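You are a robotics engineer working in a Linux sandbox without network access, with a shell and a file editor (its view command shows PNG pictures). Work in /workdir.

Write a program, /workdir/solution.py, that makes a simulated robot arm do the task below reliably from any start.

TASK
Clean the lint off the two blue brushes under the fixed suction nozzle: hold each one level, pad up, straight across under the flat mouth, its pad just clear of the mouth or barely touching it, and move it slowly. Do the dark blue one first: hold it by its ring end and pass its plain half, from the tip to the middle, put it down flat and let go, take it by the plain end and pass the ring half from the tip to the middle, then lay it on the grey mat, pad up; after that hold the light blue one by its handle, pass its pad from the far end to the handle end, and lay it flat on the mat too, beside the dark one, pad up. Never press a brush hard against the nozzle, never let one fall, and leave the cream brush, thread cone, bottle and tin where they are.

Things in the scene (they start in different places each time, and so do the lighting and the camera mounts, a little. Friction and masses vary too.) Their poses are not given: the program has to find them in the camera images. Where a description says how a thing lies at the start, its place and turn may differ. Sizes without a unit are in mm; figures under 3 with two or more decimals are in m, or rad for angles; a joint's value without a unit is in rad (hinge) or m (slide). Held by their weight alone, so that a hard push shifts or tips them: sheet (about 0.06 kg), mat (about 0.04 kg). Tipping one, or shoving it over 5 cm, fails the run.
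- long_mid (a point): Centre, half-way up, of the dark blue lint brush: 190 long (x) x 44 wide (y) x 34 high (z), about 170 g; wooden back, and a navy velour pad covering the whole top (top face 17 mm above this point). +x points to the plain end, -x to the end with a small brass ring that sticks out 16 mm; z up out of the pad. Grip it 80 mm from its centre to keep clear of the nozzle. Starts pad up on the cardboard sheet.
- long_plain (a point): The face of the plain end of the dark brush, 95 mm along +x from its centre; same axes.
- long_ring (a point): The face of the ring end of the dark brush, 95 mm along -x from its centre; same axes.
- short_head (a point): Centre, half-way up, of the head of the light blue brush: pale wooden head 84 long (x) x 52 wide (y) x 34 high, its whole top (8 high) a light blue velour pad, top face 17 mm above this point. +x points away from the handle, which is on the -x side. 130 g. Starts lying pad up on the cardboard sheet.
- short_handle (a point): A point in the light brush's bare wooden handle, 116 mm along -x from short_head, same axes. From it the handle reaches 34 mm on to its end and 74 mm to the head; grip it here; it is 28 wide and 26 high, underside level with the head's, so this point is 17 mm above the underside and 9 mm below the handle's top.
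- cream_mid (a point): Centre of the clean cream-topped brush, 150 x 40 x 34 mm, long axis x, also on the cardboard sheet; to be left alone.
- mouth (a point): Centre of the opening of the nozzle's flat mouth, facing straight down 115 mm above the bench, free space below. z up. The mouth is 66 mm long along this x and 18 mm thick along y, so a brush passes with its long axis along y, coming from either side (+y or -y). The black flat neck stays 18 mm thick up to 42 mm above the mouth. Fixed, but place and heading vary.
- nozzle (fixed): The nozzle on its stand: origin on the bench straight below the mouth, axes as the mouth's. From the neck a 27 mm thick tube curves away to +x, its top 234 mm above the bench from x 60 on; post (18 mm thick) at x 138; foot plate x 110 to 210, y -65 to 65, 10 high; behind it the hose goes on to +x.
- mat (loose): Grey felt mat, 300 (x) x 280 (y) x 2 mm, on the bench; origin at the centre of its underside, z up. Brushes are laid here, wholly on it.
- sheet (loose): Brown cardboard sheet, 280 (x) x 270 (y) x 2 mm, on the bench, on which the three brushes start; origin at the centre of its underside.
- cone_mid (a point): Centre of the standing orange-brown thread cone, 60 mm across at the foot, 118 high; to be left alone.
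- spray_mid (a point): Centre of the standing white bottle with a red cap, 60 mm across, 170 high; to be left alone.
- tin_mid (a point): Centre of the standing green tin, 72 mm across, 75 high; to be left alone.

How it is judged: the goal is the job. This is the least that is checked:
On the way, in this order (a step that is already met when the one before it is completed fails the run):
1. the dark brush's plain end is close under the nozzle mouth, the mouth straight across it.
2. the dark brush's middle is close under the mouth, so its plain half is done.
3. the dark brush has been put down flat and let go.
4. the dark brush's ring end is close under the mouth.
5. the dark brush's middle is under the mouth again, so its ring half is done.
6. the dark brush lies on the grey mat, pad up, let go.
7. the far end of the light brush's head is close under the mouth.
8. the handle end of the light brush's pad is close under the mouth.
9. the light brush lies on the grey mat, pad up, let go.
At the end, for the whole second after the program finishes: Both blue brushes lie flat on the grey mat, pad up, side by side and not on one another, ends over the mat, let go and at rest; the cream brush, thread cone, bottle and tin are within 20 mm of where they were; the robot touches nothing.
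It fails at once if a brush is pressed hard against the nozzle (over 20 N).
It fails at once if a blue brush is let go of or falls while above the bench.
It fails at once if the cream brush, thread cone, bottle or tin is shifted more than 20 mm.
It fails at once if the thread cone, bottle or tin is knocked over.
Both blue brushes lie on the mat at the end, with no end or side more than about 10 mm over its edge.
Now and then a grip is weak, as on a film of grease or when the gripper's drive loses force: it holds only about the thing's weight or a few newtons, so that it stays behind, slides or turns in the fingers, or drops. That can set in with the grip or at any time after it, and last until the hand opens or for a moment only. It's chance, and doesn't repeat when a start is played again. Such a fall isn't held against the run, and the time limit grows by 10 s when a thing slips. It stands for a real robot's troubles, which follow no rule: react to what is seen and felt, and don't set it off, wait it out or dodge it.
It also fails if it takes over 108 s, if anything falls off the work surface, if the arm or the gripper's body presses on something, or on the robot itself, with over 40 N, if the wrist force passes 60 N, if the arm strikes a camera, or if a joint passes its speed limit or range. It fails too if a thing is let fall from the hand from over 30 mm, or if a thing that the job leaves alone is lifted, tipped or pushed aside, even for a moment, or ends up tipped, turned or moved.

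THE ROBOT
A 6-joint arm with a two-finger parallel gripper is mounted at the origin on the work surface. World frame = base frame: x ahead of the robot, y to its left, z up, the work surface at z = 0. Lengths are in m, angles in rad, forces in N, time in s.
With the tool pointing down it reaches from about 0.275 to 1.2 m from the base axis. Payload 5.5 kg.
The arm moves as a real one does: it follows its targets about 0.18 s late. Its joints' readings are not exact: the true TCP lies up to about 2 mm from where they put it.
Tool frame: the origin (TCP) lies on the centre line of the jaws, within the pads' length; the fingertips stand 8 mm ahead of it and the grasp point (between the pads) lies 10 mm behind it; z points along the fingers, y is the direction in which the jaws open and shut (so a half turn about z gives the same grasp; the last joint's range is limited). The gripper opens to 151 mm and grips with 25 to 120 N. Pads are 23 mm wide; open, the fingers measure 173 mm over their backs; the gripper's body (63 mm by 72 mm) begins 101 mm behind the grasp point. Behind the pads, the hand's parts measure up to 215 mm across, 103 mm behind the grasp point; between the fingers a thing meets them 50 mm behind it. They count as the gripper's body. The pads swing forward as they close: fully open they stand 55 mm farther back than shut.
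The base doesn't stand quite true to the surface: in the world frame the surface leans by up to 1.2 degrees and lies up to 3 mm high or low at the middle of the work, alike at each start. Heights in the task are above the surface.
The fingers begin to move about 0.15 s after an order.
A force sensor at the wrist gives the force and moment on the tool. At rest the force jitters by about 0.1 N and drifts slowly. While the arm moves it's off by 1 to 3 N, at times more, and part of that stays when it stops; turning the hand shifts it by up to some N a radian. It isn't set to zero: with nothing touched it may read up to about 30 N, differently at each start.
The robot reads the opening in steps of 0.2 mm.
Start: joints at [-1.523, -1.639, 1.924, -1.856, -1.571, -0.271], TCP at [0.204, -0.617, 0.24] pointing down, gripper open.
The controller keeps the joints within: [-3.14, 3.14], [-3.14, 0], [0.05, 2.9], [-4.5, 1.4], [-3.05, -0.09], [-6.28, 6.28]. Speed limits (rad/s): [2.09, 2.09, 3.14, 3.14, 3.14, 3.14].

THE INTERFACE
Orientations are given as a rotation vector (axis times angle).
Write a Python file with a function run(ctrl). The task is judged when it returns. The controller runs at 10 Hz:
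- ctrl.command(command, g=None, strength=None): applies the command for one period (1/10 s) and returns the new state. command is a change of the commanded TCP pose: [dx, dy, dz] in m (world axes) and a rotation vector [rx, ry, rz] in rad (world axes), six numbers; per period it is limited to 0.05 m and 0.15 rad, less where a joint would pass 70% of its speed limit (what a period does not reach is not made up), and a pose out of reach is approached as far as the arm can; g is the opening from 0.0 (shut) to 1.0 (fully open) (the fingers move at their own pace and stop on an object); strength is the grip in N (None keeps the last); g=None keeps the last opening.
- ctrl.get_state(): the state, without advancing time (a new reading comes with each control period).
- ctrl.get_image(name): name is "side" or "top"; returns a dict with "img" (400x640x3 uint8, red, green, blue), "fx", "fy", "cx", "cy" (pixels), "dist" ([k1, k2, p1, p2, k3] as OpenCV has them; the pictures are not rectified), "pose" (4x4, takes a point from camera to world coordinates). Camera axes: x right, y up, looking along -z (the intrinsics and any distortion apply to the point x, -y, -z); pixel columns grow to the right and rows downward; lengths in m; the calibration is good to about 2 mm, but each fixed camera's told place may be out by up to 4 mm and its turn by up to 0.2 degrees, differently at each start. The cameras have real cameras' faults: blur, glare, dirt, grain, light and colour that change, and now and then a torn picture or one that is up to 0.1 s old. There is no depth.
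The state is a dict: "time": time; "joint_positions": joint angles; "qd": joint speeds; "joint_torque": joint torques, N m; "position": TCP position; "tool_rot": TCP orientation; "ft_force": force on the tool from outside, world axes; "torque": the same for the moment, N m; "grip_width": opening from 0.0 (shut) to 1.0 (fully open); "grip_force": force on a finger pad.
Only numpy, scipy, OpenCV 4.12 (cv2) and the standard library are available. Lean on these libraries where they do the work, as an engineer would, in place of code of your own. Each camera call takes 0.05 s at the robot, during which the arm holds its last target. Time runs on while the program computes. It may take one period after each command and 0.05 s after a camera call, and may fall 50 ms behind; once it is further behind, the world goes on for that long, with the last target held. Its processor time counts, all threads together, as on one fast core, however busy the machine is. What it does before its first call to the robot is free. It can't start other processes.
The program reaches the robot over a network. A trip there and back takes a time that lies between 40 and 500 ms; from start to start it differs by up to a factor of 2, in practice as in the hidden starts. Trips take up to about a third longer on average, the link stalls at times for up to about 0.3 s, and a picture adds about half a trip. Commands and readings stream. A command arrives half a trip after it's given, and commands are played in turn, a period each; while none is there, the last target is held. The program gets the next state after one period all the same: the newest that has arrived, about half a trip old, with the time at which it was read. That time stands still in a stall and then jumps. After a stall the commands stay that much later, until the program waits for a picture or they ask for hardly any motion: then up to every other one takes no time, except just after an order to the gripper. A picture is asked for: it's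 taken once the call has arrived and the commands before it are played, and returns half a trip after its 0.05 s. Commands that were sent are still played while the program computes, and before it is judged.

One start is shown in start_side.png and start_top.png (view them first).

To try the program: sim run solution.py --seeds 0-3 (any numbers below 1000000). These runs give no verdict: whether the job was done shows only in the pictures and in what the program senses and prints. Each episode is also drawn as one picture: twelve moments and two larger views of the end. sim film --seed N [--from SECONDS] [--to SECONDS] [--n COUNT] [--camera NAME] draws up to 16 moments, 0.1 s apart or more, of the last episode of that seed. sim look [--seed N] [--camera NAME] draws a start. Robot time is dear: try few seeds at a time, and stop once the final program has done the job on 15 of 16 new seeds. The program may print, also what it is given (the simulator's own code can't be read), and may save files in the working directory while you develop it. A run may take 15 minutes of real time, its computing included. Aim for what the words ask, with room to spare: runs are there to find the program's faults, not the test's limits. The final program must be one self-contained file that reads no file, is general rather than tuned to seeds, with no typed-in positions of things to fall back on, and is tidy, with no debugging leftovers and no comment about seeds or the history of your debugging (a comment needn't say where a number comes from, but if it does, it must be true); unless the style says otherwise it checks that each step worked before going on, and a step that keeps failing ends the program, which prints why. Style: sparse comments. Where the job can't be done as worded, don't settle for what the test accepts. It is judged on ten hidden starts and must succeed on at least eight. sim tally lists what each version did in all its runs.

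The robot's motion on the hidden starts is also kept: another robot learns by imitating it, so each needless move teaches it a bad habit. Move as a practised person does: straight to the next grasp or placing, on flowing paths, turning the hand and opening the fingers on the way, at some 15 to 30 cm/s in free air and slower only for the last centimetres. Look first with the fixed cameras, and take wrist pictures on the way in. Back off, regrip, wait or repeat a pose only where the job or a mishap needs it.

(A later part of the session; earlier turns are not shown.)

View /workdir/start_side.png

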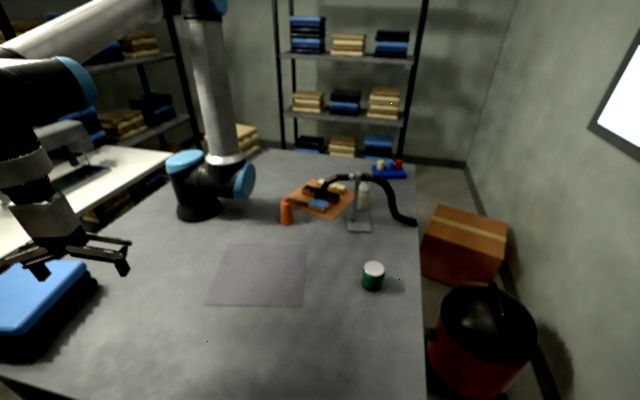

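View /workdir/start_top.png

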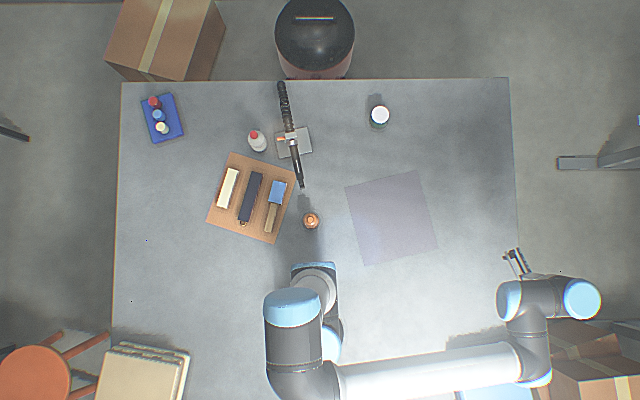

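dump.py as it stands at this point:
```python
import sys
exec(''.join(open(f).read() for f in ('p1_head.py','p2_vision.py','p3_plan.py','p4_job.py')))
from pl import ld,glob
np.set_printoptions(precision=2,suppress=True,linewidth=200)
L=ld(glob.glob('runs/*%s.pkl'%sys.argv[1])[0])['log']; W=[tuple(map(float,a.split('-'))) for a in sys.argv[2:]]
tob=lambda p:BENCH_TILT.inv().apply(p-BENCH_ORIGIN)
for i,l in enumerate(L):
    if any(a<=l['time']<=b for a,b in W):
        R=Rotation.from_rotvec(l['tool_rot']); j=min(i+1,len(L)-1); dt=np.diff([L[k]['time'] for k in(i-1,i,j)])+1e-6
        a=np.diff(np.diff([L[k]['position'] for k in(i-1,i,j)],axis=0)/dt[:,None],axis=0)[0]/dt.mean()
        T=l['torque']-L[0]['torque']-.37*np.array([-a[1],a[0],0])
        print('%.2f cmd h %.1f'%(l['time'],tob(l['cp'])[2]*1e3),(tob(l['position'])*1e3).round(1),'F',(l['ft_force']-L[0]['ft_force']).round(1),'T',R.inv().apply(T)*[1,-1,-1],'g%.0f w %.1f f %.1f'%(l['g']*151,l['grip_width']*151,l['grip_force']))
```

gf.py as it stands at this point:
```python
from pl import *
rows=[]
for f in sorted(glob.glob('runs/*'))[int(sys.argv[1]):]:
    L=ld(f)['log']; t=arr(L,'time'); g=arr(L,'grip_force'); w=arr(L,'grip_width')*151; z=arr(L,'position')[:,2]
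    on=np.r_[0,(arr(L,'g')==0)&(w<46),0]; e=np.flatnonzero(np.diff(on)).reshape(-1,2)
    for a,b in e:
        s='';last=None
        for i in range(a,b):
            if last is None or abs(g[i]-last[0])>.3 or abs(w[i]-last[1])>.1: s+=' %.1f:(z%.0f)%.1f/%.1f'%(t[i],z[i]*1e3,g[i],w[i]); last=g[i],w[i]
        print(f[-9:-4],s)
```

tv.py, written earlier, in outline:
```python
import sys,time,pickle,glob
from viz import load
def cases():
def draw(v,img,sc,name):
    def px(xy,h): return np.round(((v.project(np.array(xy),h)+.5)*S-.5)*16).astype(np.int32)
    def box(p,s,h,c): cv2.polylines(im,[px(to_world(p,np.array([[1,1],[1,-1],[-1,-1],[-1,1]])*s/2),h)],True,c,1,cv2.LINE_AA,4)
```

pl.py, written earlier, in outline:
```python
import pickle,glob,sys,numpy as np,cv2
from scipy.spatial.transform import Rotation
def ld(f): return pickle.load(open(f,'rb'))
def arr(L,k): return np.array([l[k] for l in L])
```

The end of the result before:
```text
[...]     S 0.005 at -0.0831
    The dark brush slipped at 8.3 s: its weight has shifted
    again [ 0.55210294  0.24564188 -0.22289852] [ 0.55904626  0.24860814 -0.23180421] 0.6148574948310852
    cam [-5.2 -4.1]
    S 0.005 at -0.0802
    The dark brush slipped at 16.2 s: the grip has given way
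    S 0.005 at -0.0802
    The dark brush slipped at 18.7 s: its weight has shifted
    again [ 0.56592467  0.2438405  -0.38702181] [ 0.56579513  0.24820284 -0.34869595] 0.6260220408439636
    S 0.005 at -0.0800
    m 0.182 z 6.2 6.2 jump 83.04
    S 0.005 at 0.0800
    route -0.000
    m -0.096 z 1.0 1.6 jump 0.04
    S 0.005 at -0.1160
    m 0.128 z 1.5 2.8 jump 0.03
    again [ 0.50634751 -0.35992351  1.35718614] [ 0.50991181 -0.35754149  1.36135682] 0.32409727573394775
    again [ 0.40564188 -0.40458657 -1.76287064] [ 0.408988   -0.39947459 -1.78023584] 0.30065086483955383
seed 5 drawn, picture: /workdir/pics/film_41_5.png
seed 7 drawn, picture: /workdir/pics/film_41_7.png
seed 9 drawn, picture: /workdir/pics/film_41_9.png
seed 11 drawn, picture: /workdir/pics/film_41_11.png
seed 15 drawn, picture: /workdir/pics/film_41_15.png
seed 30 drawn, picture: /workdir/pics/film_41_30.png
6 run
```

```bash
cd /workdir; python3 dump.py 21052 7.4-11.5 | cut -c1-120; echo;python3 dump.py 21056 22-23 47.2-48.2| cut -c1-120; echo; python3 dump.py 21054 9.2-9.9 34.1-34.8| cut -c1-120; echo; python3 dump.py 23604 7.4-8.6 17.8-19.2 28-31| cut -c1-120;  python3 gf.py -6
cat > al.py <<'E'
from tv import *
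from pl import ld
rows=[]
for f in sorted(glob.glob('runs/*'))[int(sys.argv[1]):]:
    r=[]
    for k,n,im in ld(f)['imgs']:
        if 'meta' in im:
            name,bp,nz,e=im['meta']; v=View([im]); nz=nz+(*e,0)
            g=grid((-.07,.07,-.12,.12),.0006); o=v.plan(im['img'],to_world(nz,g),.112)[...,::-1].copy()
            for x in (-.033,.033): cv2.line(o,(185,int((x+.07)/.0006)),(215,int((x+.07)/.0006)),(0,0,255))
            w=.022 if name=='dark' else .026
            for x in (-w,w):
                for a in (60,110,160,230,280,330): cv2.line(o,(a,int((x+.07)/.0006)),(a+10,int((x+.07)/.0006)),(0,255,0))
            cv2.putText(o,f[-9:-4],(0,15),0,.5,(0,0,255)); r.append(o)
    if r: rows.append(np.hstack((r+[r[0]*0]*4)[:4]))
cv2.imwrite('m1.png',np.vstack(rows))
E
python3 al.py -6
```

View /workdir/m1.png

```text
7.42 cmd h 151.8 [398.8 -47.  140.8] F [-0.7 -0.5 -2. ] T [ 0.07  0.2  -0.05] g0 w 40.7 f 92.8
7.53 cmd h 152.2 [399.1 -26.4 146.9] F [-1.2  0.2 -1.3] T [ 0.06  0.2  -0.05] g0 w 40.7 f 92.8
7.62 cmd h 155.1 [400.7  -8.8 149.7] F [ 0.1  0.9 -2.1] T [ 0.06  0.22 -0.04] g0 w 40.7 f 92.8
7.73 cmd h 160.6 [404.3  12.2 151.2] F [ 2.4  1.3 -1.1] T [ 0.57  0.09 -0.02] g0 w 40.7 f 92.6
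7.84 cmd h 167.2 [408.8  33.8 152.4] F [ 0.4 -0.7 -3.1] T [ 0.05  0.22 -0.03] g0 w 40.2 f 95.7
7.93 cmd h 170.6 [412.8  52.6 154.8] F [-0.1 -0.2 -2.9] T [ 0.04  0.22 -0.02] g0 w 40.2 f 95.7
8.03 cmd h 171.9 [416.3  71.8 158.7] F [-0.1 -1.  -1.4] T [-0.06  0.1  -0.02] g0 w 40.2 f 95.7
8.38 cmd h 171.7 [423.2 115.5 170.9] F [ 0.1  0.4 -2.1] T [ 0.01  0.18 -0.01] g0 w 40.2 f 95.7
8.47 cmd h 170.3 [423.3 117.2 171.4] F [-0.1  0.1 -2. ] T [ 0.04  0.23 -0.01] g0 w 40.2 f 95.7
8.57 cmd h 166.9 [423.4 118.1 171.5] F [-0.1 -0.5 -1.8] T [ 0.05  0.23 -0.  ] g0 w 40.2 f 95.7
8.68 cmd h 161.9 [423.6 119.2 171.2] F [-0.3 -0.7 -2.1] T [ 0.03  0.23 -0.01] g0 w 40.2 f 95.7
8.76 cmd h 156.4 [423.8 121.3 170.3] F [-0.2 -1.3 -1.4] T [ 0.03  0.21 -0.02] g0 w 40.2 f 95.7
8.88 cmd h 150.8 [424.6 128.6 167. ] F [ 0.4 -1.3 -1.6] T [ 0.02  0.21 -0.01] g0 w 40.2 f 95.7
8.97 cmd h 145.1 [425.5 136.9 163.2] F [ 0.4 -0.1 -1.6] T [ 0.04  0.22 -0.01] g0 w 40.2 f 95.7
9.07 cmd h 139.2 [426.5 147.5 158.1] F [-0.   0.3 -1.7] T [ 0.05  0.23 -0.01] g0 w 40.2 f 95.7
9.18 cmd h 133.2 [427.5 158.9 152.7] F [ 0.5 -0.3 -2.5] T [ 0.05  0.22 -0.01] g0 w 40.2 f 95.7
9.28 cmd h 127.0 [428.5 170.5 147.1] F [-0.2 -0.4 -3. ] T [ 0.04  0.22 -0.02] g0 w 40.2 f 95.7
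9.38 cmd h 120.7 [429.5 182.2 141.3] F [-0.7  0.1 -1.6] T [ 0.04  0.24 -0.02] g0 w 40.2 f 95.7
9.48 cmd h 114.1 [430.4 194.9 134.8] F [-0.4 -0.9 -1.9] T [ 0.05  0.22 -0.02] g0 w 40.2 f 95.7
9.58 cmd h 107.2 [431.3 206.6 128.7] F [ 0.1  0.6 -2.2] T [ 0.06  0.23 -0.01] g0 w 40.2 f 95.7
9.68 cmd h 100.0 [432.  218.2 122.4] F [-0.3  0.3 -2. ] T [ 0.04  0.22 -0.03] g0 w 40.2 f 95.7
9.78 cmd h 92.2 [432.7 229.8 115.9] F [-0.2  0.5 -2.7] T [ 0.04  0.22 -0.03] g0 w 40.2 f 95.7
9.88 cmd h 83.6 [433.2 241.3 109.1] F [ 0.5 -0.2 -2. ] T [ 0.06  0.22 -0.03] g0 w 40.2 f 95.7
9.97 cmd h 73.9 [433.6 251.8 102.5] F [ 0.  -0.2 -2.2] T [ 0.06  0.23 -0.03] g0 w 40.2 f 95.7
10.07 cmd h 63.7 [433.7 262.   95.5] F [-0.2 -0.3 -2.6] T [ 0.05  0.21 -0.04] g0 w 40.2 f 95.7
10.18 cmd h 54.6 [433.4 274.4  85.7] F [-0.8  0.3 -2.1] T [ 0.06  0.22 -0.03] g44 w 40.2 f 95.7
10.28 cmd h 47.1 [432.4 283.5  76.4] F [-0.   1.  -1.8] T [ 0.06  0.23 -0.02] g44 w 40.2 f 95.7
10.38 cmd h 41.2 [430.2 289.2  66.7] F [-0.6  0.5 -1.7] T [ 0.07  0.23 -0.02] g44 w 40.2 f 95.7
10.48 cmd h 37.7 [427.2 290.5  57.7] F [ 0.1  0.3 -1.3] T [ 0.09  0.08 -0.02] g44 w 43.7 f 6.1
10.57 cmd h 34.5 [423.9 288.2  50.5] F [-0.1  0.7  0.1] T [0.21 0.02 0.03] g44 w 44.0 f 5.9
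10.68 cmd h 31.4 [419.9 282.7  43.8] F [-1.   0.9 -0.2] T [0.18 0.02 0.02] g44 w 44.0 f 5.9
10.78 cmd h 28.3 [416.6 276.1  39.7] F [-0.2  0.4 -0.3] T [0.18 0.05 0.02] g44 w 44.0 f 5.9
10.88 cmd h 25.1 [412.5 267.   35.8] F [-0.4  0.6 -0.2] T [0.17 0.04 0.03] g44 w 44.0 f 5.9
10.97 cmd h 21.4 [409.3 259.4  32.7] F [ 0.4  0.3 -1.1] T [0.15 0.05 0.04] g44 w 44.0 f 5.8
11.07 cmd h 17.7 [406.6 252.9  29.8] F [ 0.   0.4 -0.7] T [0.16 0.05 0.03] g44 w 44.0 f 5.8
11.18 cmd h 14.6 [404.2 246.9  26.3] F [-0.2  0.3 -0.3] T [0.13 0.06 0.02] g44 w 44.0 f 5.8
11.28 cmd h 12.9 [402.4 242.9  22.4] F [-0.2 -0.3 -0.5] T [0.13 0.04 0.03] g44 w 44.0 f 5.8
11.37 cmd h 12.5 [401.7 241.1  19.4] F [-0.2  0.  -0.9] T [0.24 0.17 0.02] g44 w 44.0 f 5.8
11.37 cmd h 12.5 [401.7 241.1  19.4] F [-0.2  0.  -0.9] T [0.09 0.01 0.02] g44 w 44.0 f 5.8
11.37 cmd h 12.5 [401.7 241.1  19.4] F [-0.2  0.  -0.9] T [0.09 0.   0.02] g44 w 44.0 f 5.8

22.05 cmd h 21.4 [506.1 283.6  11.4] F [-0.7  1.6  2.7] T [-0.35 -0.63 -0.05] g0 w 40.7 f 92.1
22.15 cmd h 32.3 [505.3 283.4  12.3] F [-1.9  1.3 -2. ] T [-0.11 -0.53 -0.08] g0 w 40.7 f 92.7
22.26 cmd h 43.7 [505.1 283.4  16.7] F [-2.2  1.6 -2.1] T [-0.1  -0.43 -0.09] g0 w 40.7 f 88.7
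22.35 cmd h 51.3 [505.1 283.3  23.6] F [-2.1  1.2 -1.2] T [-0.07 -0.4  -0.11] g0 w 43.5 f 15.2
22.44 cmd h 55.2 [505.  283.1  32.4] F [-1.2  1.2 -1. ] T [-0.11 -0.48 -0.08] g0 w 40.0 f 97.1
22.55 cmd h 56.7 [504.7 282.6  42.7] F [-1.3  1.4 -0.7] T [-0.13 -0.52 -0.09] g0 w 40.0 f 97.1
22.66 cmd h 56.2 [504.2 281.9  50.1] F [-2.   1.1 -1.2] T [-0.13 -0.51 -0.09] g44 w 40.0 f 97.1
22.75 cmd h 53.3 [503.7 281.5  53.6] F [-1.9  0.9 -0.6] T [-0.16 -0.53 -0.1 ] g44 w 40.0 f 97.1
22.84 cmd h 46.6 [503.6 281.4  55.3] F [-2.3  0.7 -0.5] T [-0.13 -0.51 -0.1 ] g44 w 41.7 f 60.3
22.95 cmd h 38.4 [503.6 281.6  54.7] F [-2.1  1.5 -0.8] T [-0.17 -0.48 -0.11] g44 w 44.0 f 5.7
47.23 cmd h 157.8 [429.8 -89.7 137.7] F [ 0.3  0.4 -0.4] T [ 0.11 -0.07  0.08] g0 w 23.8 f 91.6
47.35 cmd h 161.2 [421.  -70.1 146.2] F [-0.7  0.5 -0.7] T [ 0.1  -0.05  0.08] g0 w 23.8 f 91.6
47.44 cmd h 162.8 [415.  -54.  151.8] F [-0.5 -0.3 -1. ] T [ 0.1  -0.04  0.08] g0 w 23.8 f 91.6
47.54 cmd h 163.2 [409.8 -35.7 156.8] F [-0.2 -0.9 -0. ] T [ 0.1  -0.02  0.07] g0 w 23.8 f 91.6
47.65 cmd h 162.9 [405.6 -14.9 160.3] F [-1.3  0.3  0.2] T [ 0.09 -0.01  0.06] g0 w 23.8 f 91.6
47.74 cmd h 162.5 [402.9   3.5 161.9] F [ 0.4  1.4 -1.8] T [0.1  0.01 0.06] g0 w 23.8 f 91.6
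47.84 cmd h 161.9 [400.1  24.2 162.6] F [ 0.3 -0.1 -0.5] T [0.08 0.02 0.06] g0 w 22.8 f 96.0
47.95 cmd h 161.6 [396.8  47.2 162.6] F [ 0.9  0.2 -0.9] T [0.08 0.03 0.06] g0 w 22.8 f 96.0
48.04 cmd h 161.4 [393.6  66.8 162.3] F [-0.   1.5 -0.1] T [0.08 0.03 0.04] g0 w 22.8 f 96.0

9.22 cmd h 128.8 [340.9 136.9 104.2] F [ 1.9 -0.2 -1.6] T [-0.08  0.22  0.21] g0 w 40.7 f 92.8
9.32 cmd h 136.4 [339.  121.3 111. ] F [ 1.1  1.6 -2.5] T [-0.07  0.23  0.22] g0 w 40.7 f 92.8
9.42 cmd h 144.1 [337.  105.6 118. ] F [ 1.7  1.1 -2.4] T [-0.06  0.23  0.22] g0 w 40.7 f 92.8
9.52 cmd h 151.6 [334.9  90.2 125.1] F [ 2.   1.3 -3.2] T [-0.08  0.23  0.22] g0 w 40.7 f 92.8
9.62 cmd h 159.0 [333.   74.5 132.4] F [ 1.7  1.  -5.7] T [-0.25  0.6   0.2 ] g0 w 40.0 f 98.2
9.72 cmd h 162.6 [331.3  58.1 139.7] F [ 1.3  0.9 -2.7] T [-0.1   0.24  0.21] g0 w 40.0 f 97.3
9.82 cmd h 164.1 [330.5  41.  147.2] F [ 1.1  0.6 -2.2] T [-0.04  0.21  0.21] g0 w 40.0 f 97.3
34.10 cmd h 55.4 [ 519.1 -248.6   52.3] F [ 0.6 -1.1 -1.8] T [-0.03 -0.15  0.13] g0 w 40.7 f 92.9
34.19 cmd h 55.5 [ 522.  -243.9   53.9] F [ 0.5 -0.2 -3. ] T [-0.02 -0.15  0.12] g0 w 40.7 f 92.9
34.27 cmd h 56.0 [ 524.3 -239.1   54.6] F [ 0.6 -1.3 -2.3] T [-0.01 -0.16  0.1 ] g0 w 40.7 f 92.9
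34.40 cmd h 56.7 [ 526.6 -230.7   55.1] F [ 0.2 -0.1 -1.3] T [ 0.01 -0.16  0.08] g0 w 40.7 f 92.9
34.50 cmd h 58.1 [ 527.2 -222.9   55.3] F [-0.3  0.5 -1. ] T [-0.03  0.08  0.07] g0 w 40.2 f 95.0
34.59 cmd h 58.8 [ 526.6 -214.8   55.6] F [-0.4 -0.8 -2.3] T [ 0.02 -0.14  0.04] g0 w 40.2 f 95.0
34.70 cmd h 59.1 [ 524.4 -203.9   56.3] F [-0.4  0.1 -2.3] T [ 0.03 -0.17  0.04] g0 w 40.2 f 95.0
34.80 cmd h 58.6 [ 521.1 -193.    57.2] F [ 0.9  0.7 -2.3] T [ 0.05 -0.1   0.01] g0 w 40.2 f 95.0

7.64 cmd h 10.5 [479.9 258.2  11.2] F [-8.5 -1.6 21. ] T [0.31 3.79 0.38] g0 w 41.0 f 89.7
7.74 cmd h 11.1 [479.9 258.2  11.3] F [-8.3 -1.7 20.8] T [0.3  3.79 0.38] g0 w 41.0 f 89.7
7.83 cmd h 14.2 [479.9 258.3  11.2] F [-8.4 -1.5 20.9] T [0.3  3.79 0.38] g0 w 41.0 f 89.7
7.92 cmd h 21.3 [479.9 258.2  11.3] F [-5.6 -1.  16.1] T [0.5  2.86 0.37] g0 w 41.0 f 90.3
8.03 cmd h 32.2 [479.5 258.1  11.6] F [-0.3 -0.9 -1.4] T [0.55 0.62 0.4 ] g0 w 40.7 f 92.6
8.14 cmd h 44.5 [479.  258.   14.1] F [-0.4 -1.3 -1.6] T [0.57 0.68 0.4 ] g0 w 40.7 f 92.7
8.24 cmd h 54.7 [479.1 258.1  20. ] F [-0.2 -1.6 -2.4] T [0.56 0.68 0.4 ] g0 w 40.7 f 92.7
8.33 cmd h 62.1 [479.4 258.3  28.2] F [-0.7 -1.4 -1.9] T [0.56 0.67 0.4 ] g0 w 40.7 f 92.7
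8.43 cmd h 65.8 [480.4 259.2  38.8] F [-0.1 -1.  -1.2] T [0.55 0.67 0.36] g0 w 40.7 f 92.7
8.54 cmd h 67.3 [482.1 260.9  49.8] F [-0.2 -0.8 -1.1] T [0.49 0.67 0.35] g0 w 40.7 f 92.7
17.88 cmd h 10.5 [479.1 266.4  11.3] F [-9.4 -1.9 20.5] T [-1.08  3.99  0.12] g0 w 41.0 f 89.8
17.98 cmd h 11.1 [479.1 266.4  11.2] F [-9.5 -2.5 22.7] T [-1.28  3.87  0.13] g0 w 41.0 f 89.9
18.08 cmd h 14.2 [479.1 266.4  11.3] F [-9.5 -2.5 22.8] T [-1.29  3.91  0.14] g0 w 41.0 f 89.9
18.12 cmd h 21.2 [479.1 266.4  11.3] F [-9.5 -2.4 22.5] T [-1.27  3.85  0.13] g0 w 41.0 f 89.9
18.12 cmd h 32.5 [479.1 266.4  11.3] F [-9.5 -2.4 22.5] T [-1.27  3.86  0.13] g0 w 41.0 f 89.9
18.38 cmd h 46.2 [478.4 266.3  12.6] F [-0.6 -1.2 -1.6] T [0.4  0.64 0.27] g0 w 40.7 f 92.7
18.48 cmd h 57.3 [478.3 266.3  13.9] F [-0.4 -1.  -2.3] T [0.4  0.65 0.28] g0 w 40.7 f 92.7
18.57 cmd h 65.2 [478.2 266.3  17.6] F [ 0.2 -1.8 -2.3] T [0.41 0.63 0.27] g0 w 40.7 f 92.7
18.68 cmd h 70.6 [478.5 266.3  26.1] F [-0.4 -0.8 -2.1] T [0.42 0.65 0.27] g0 w 40.7 f 92.7
18.77 cmd h 73.3 [479.3 266.6  35.2] F [-1.1 -1.6 -1.9] T [0.4  0.63 0.28] g0 w 40.7 f 92.7
18.88 cmd h 74.4 [482.3 267.3  48.5] F [-1.1 -1.6 -1.6] T [0.39 0.62 0.27] g0 w 40.7 f 92.7
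18.98 cmd h 74.3 [486.7 268.2  58.1] F [ 0.3 -1.3 -0.7] T [0.37 0.62 0.24] g0 w 40.7 f 92.7
19.07 cmd h 74.0 [491.8 268.9  64.8] F [-0.4 -1.  -1.4] T [0.35 0.58 0.21] g0 w 40.7 f 92.7
19.16 cmd h 72.9 [495.7 269.4  69.1] F [ 0.3 -0.2 -2.4] T [0.3  0.57 0.19] g0 w 40.7 f 92.7
28.06 cmd h 73.4 [517.9 282.5  73.1] F [-0.3 -0.3 -1.4] T [0.14 0.4  0.07] g0 w 40.7 f 92.8
28.15 cmd h 73.2 [520.7 281.6  73.5] F [-0.3 -0.5 -1.3] T [0.1  0.35 0.05] g0 w 40.7 f 92.8
28.26 cmd h 73.1 [523.8 280.5  73.5] F [-0.1 -0.6 -0.9] T [0.07 0.28 0.03] g0 w 40.7 f 92.8
28.36 cmd h 73.2 [526.5 279.3  73.4] F [-1.   0.2 -0.6] T [0.06 0.22 0.02] g0 w 40.7 f 92.8
28.46 cmd h 73.6 [528.9 278.1  73.2] F [-0.2 -0.5 -0.8] T [0.04 0.15 0.01] g0 w 40.7 f 92.8
28.57 cmd h 74.3 [531.3 276.5  73.1] F [ 0.1  0.1 -1.7] T [0.03 0.09 0.02] g0 w 40.7 f 92.8
28.67 cmd h 75.2 [533.1 274.8  73.1] F [ 0.   0.2 -2.1] T [0.02 0.02 0.02] g0 w 40.7 f 92.8
28.76 cmd h 76.3 [534.6 273.   73.3] F [ 0.2  0.2 -1.8] T [ 0.04 -0.04  0.03] g0 w 40.7 f 92.8
28.86 cmd h 77.6 [535.8 271.   73.8] F [ 0.3  0.4 -1.8] T [ 0.03 -0.08  0.04] g0 w 40.7 f 92.8
28.97 cmd h 79.1 [536.6 268.8  74.7] F [ 0.2 -0.2 -2. ] T [ 0.04 -0.12  0.06] g0 w 40.7 f 92.8
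29.06 cmd h 80.7 [537.  266.9  75.6] F [ 0.6  0.2 -1. ] T [ 0.05 -0.14  0.07] g0 w 40.7 f 92.8
29.17 cmd h 82.1 [536.9 264.7  76.8] F [ 0.4  0.5 -1.5] T [ 0.06 -0.16  0.08] g0 w 40.7 f 92.8
29.26 cmd h 83.5 [536.8 262.8  78.1] F [ 0.2  0.3 -1.4] T [ 0.08 -0.17  0.09] g0 w 40.7 f 92.8
29.34 cmd h 84.7 [536.5 261.   79.3] F [ 0.4  0.5 -1.4] T [ 0.07 -0.17  0.09] g0 w 40.7 f 92.8
29.47 cmd h 85.8 [535.9 258.3  81.2] F [ 0.2  0.3 -1.5] T [ 0.06 -0.17  0.1 ] g0 w 40.7 f 92.8
29.57 cmd h 86.6 [535.4 255.9  82.6] F [-0.1 -0.7 -1.6] T [ 0.07 -0.16  0.08] g0 w 40.7 f 92.8
29.67 cmd h 87.3 [534.9 253.6  83.8] F [ 0.6 -0.1 -1.1] T [ 0.08 -0.17  0.09] g0 w 40.7 f 92.8
29.76 cmd h 87.8 [534.4 251.3  84.8] F [ 0.6  0.3 -1.7] T [ 0.07 -0.17  0.09] g0 w 40.7 f 92.8
29.86 cmd h 88.1 [533.8 248.8  85.9] F [ 0.2 -0.1 -1.5] T [ 0.08 -0.17  0.08] g0 w 40.7 f 92.8
29.97 cmd h 88.2 [533.2 246.   86.7] F [ 0.7 -0.2 -1.2] T [ 0.08 -0.16  0.08] g0 w 40.7 f 92.8
30.07 cmd h 88.2 [532.6 243.4  87.3] F [ 0.4  0.3 -1.7] T [ 0.07 -0.17  0.09] g0 w 40.7 f 92.8
30.16 cmd h 88.2 [532.1 241.   87.7] F [ 0.4  0.2 -1.3] T [ 0.07 -0.17  0.09] g0 w 40.7 f 92.8
30.25 cmd h 88.2 [531.6 238.5  87.9] F [ 0.6  0.2 -1.4] T [ 0.07 -0.18  0.09] g0 w 40.7 f 92.8
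30.36 cmd h 88.2 [530.9 235.6  88. ] F [ 0.6  0.3 -1.5] T [ 0.08 -0.16  0.09] g0 w 40.7 f 92.8
30.46 cmd h 88.2 [530.3 232.9  88.1] F [ 0.6  0.1 -1.3] T [ 0.08 -0.17  0.09] g0 w 40.7 f 92.8
30.57 cmd h 88.2 [529.7 230.   88.1] F [ 0.4  0.1 -1.1] T [ 0.07 -0.18  0.1 ] g0 w 40.7 f 92.8
30.66 cmd h 88.2 [529.1 227.5  88.1] F [ 0.6  0.2 -1.4] T [ 0.08 -0.17  0.08] g0 w 40.7 f 92.8
30.76 cmd h 88.2 [528.6 224.8  88.1] F [ 0.4  0.2 -1.1] T [ 0.07 -0.17  0.09] g0 w 40.7 f 92.8
30.87 cmd h 88.2 [527.9 221.9  88.1] F [ 0.7  0.2 -1.3] T [ 0.07 -0.17  0.1 ] g0 w 40.7 f 92.8
30.96 cmd h 88.2 [527.3 219.4  88.1] F [ 0.5  0.4 -1.6] T [ 0.08 -0.16  0.11] g0 w 40.7 f 92.8
21049  5.2:(z19)91.3/40.7 5.5:(z19)92.4/40.7 6.0:(z54)92.7/40.7
21049  20.0:(z7)9.9/43.7 20.1:(z8)91.7/40.7 20.4:(z8)92.2/40.7 20.5:(z9)92.6/40.7 30.2:(z40)93.0/40.7
21049  35.8:(z18)0.0/39.7 35.9:(z18)87.1/24.3 36.0:(z18)91.8/23.8 36.2:(z18)91.3/23.8 36.4:(z24)91.6/23.8
21052  5.7:(z16)91.2/41.0 6.0:(z16)91.7/40.7 6.1:(z17)92.7/40.7 7.8:(z153)95.7/40.2
21052  17.5:(z9)90.9/41.0 17.8:(z9)91.5/40.7 17.9:(z9)92.7/40.7
21052  31.1:(z8)91.7/40.7 31.5:(z8)92.6/40.7
21052  46.6:(z19)0.0/41.0 46.7:(z19)32.2/26.8 46.8:(z20)90.8/23.8 47.3:(z20)91.3/23.8
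21054  7.5:(z8)91.4/40.7 7.9:(z9)92.7/40.7 9.6:(z133)98.2/40.0 9.7:(z141)97.3/40.0
21054  18.3:(z14)92.6/40.7 27.7:(z62)92.9/40.7
21054  33.0:(z17)91.7/40.7 33.4:(z17)92.7/40.7 34.5:(z60)95.0/40.2
21054  41.2:(z13)0.0/44.9 41.3:(z13)92.5/40.7 41.8:(z15)92.8/40.7
21054  57.1:(z7)90.9/23.8 57.2:(z7)90.6/23.8 68.1:(z79)90.9/23.8
21056  5.8:(z15)90.6/41.0 6.1:(z15)92.4/40.7 6.2:(z16)92.7/40.7
21056  21.8:(z7)91.3/40.7 22.1:(z8)92.1/40.7 22.1:(z8)92.7/40.7 22.3:(z13)88.7/40.7 22.4:(z20)15.2/43.5 22.4:(z29)97.1/40.0
21056  29.3:(z7)91.5/40.7 29.6:(z8)92.0/40.7 29.7:(z8)92.7/40.7
21056  43.5:(z17)7.7/27.8 43.6:(z18)91.4/23.8 43.7:(z18)92.0/23.8 43.8:(z17)38.7/26.3 43.9:(z17)36.4/26.6
21056  45.4:(z17)0.0/39.7 45.4:(z17)50.1/25.8 45.5:(z18)91.8/23.8 45.9:(z18)91.3/23.8 45.9:(z19)91.6/23.8 47.8:(z164)96.0/22.8
21056  58.8:(z12)0.0/41.0 58.9:(z12)31.8/26.8 59.0:(z12)91.5/23.8 59.3:(z12)91.2/23.8 59.4:(z13)91.5/23.8
23006  7.3:(z8)91.3/40.7 7.7:(z8)92.6/40.7
23006  23.4:(z15)91.5/40.7 23.8:(z15)92.6/40.7
23006  38.3:(z10)0.0/39.7 38.4:(z10)50.3/26.1 38.5:(z11)90.6/24.1 38.9:(z11)91.3/23.8 42.3:(z118)91.6/23.8
23604  7.6:(z8)89.7/41.0 7.9:(z8)90.3/41.0 8.0:(z8)92.6/40.7
23604  16.0:(z8)89.7/41.0 16.1:(z8)92.8/40.7 16.2:(z7)36.8/42.7 16.3:(z7)33.0/43.0
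23604  17.9:(z8)89.8/41.0 18.4:(z9)92.7/40.7
23604  26.7:(z7)89.9/41.0 27.0:(z8)90.5/41.0 27.1:(z8)92.7/40.7
23604  42.7:(z17)91.4/40.7 43.1:(z17)92.6/40.7 55.3:(z103)92.9/40.7
23604  63.4:(z7)0.0/34.3 63.5:(z8)91.0/23.8 63.6:(z8)90.7/23.8 63.9:(z8)91.5/23.8
```

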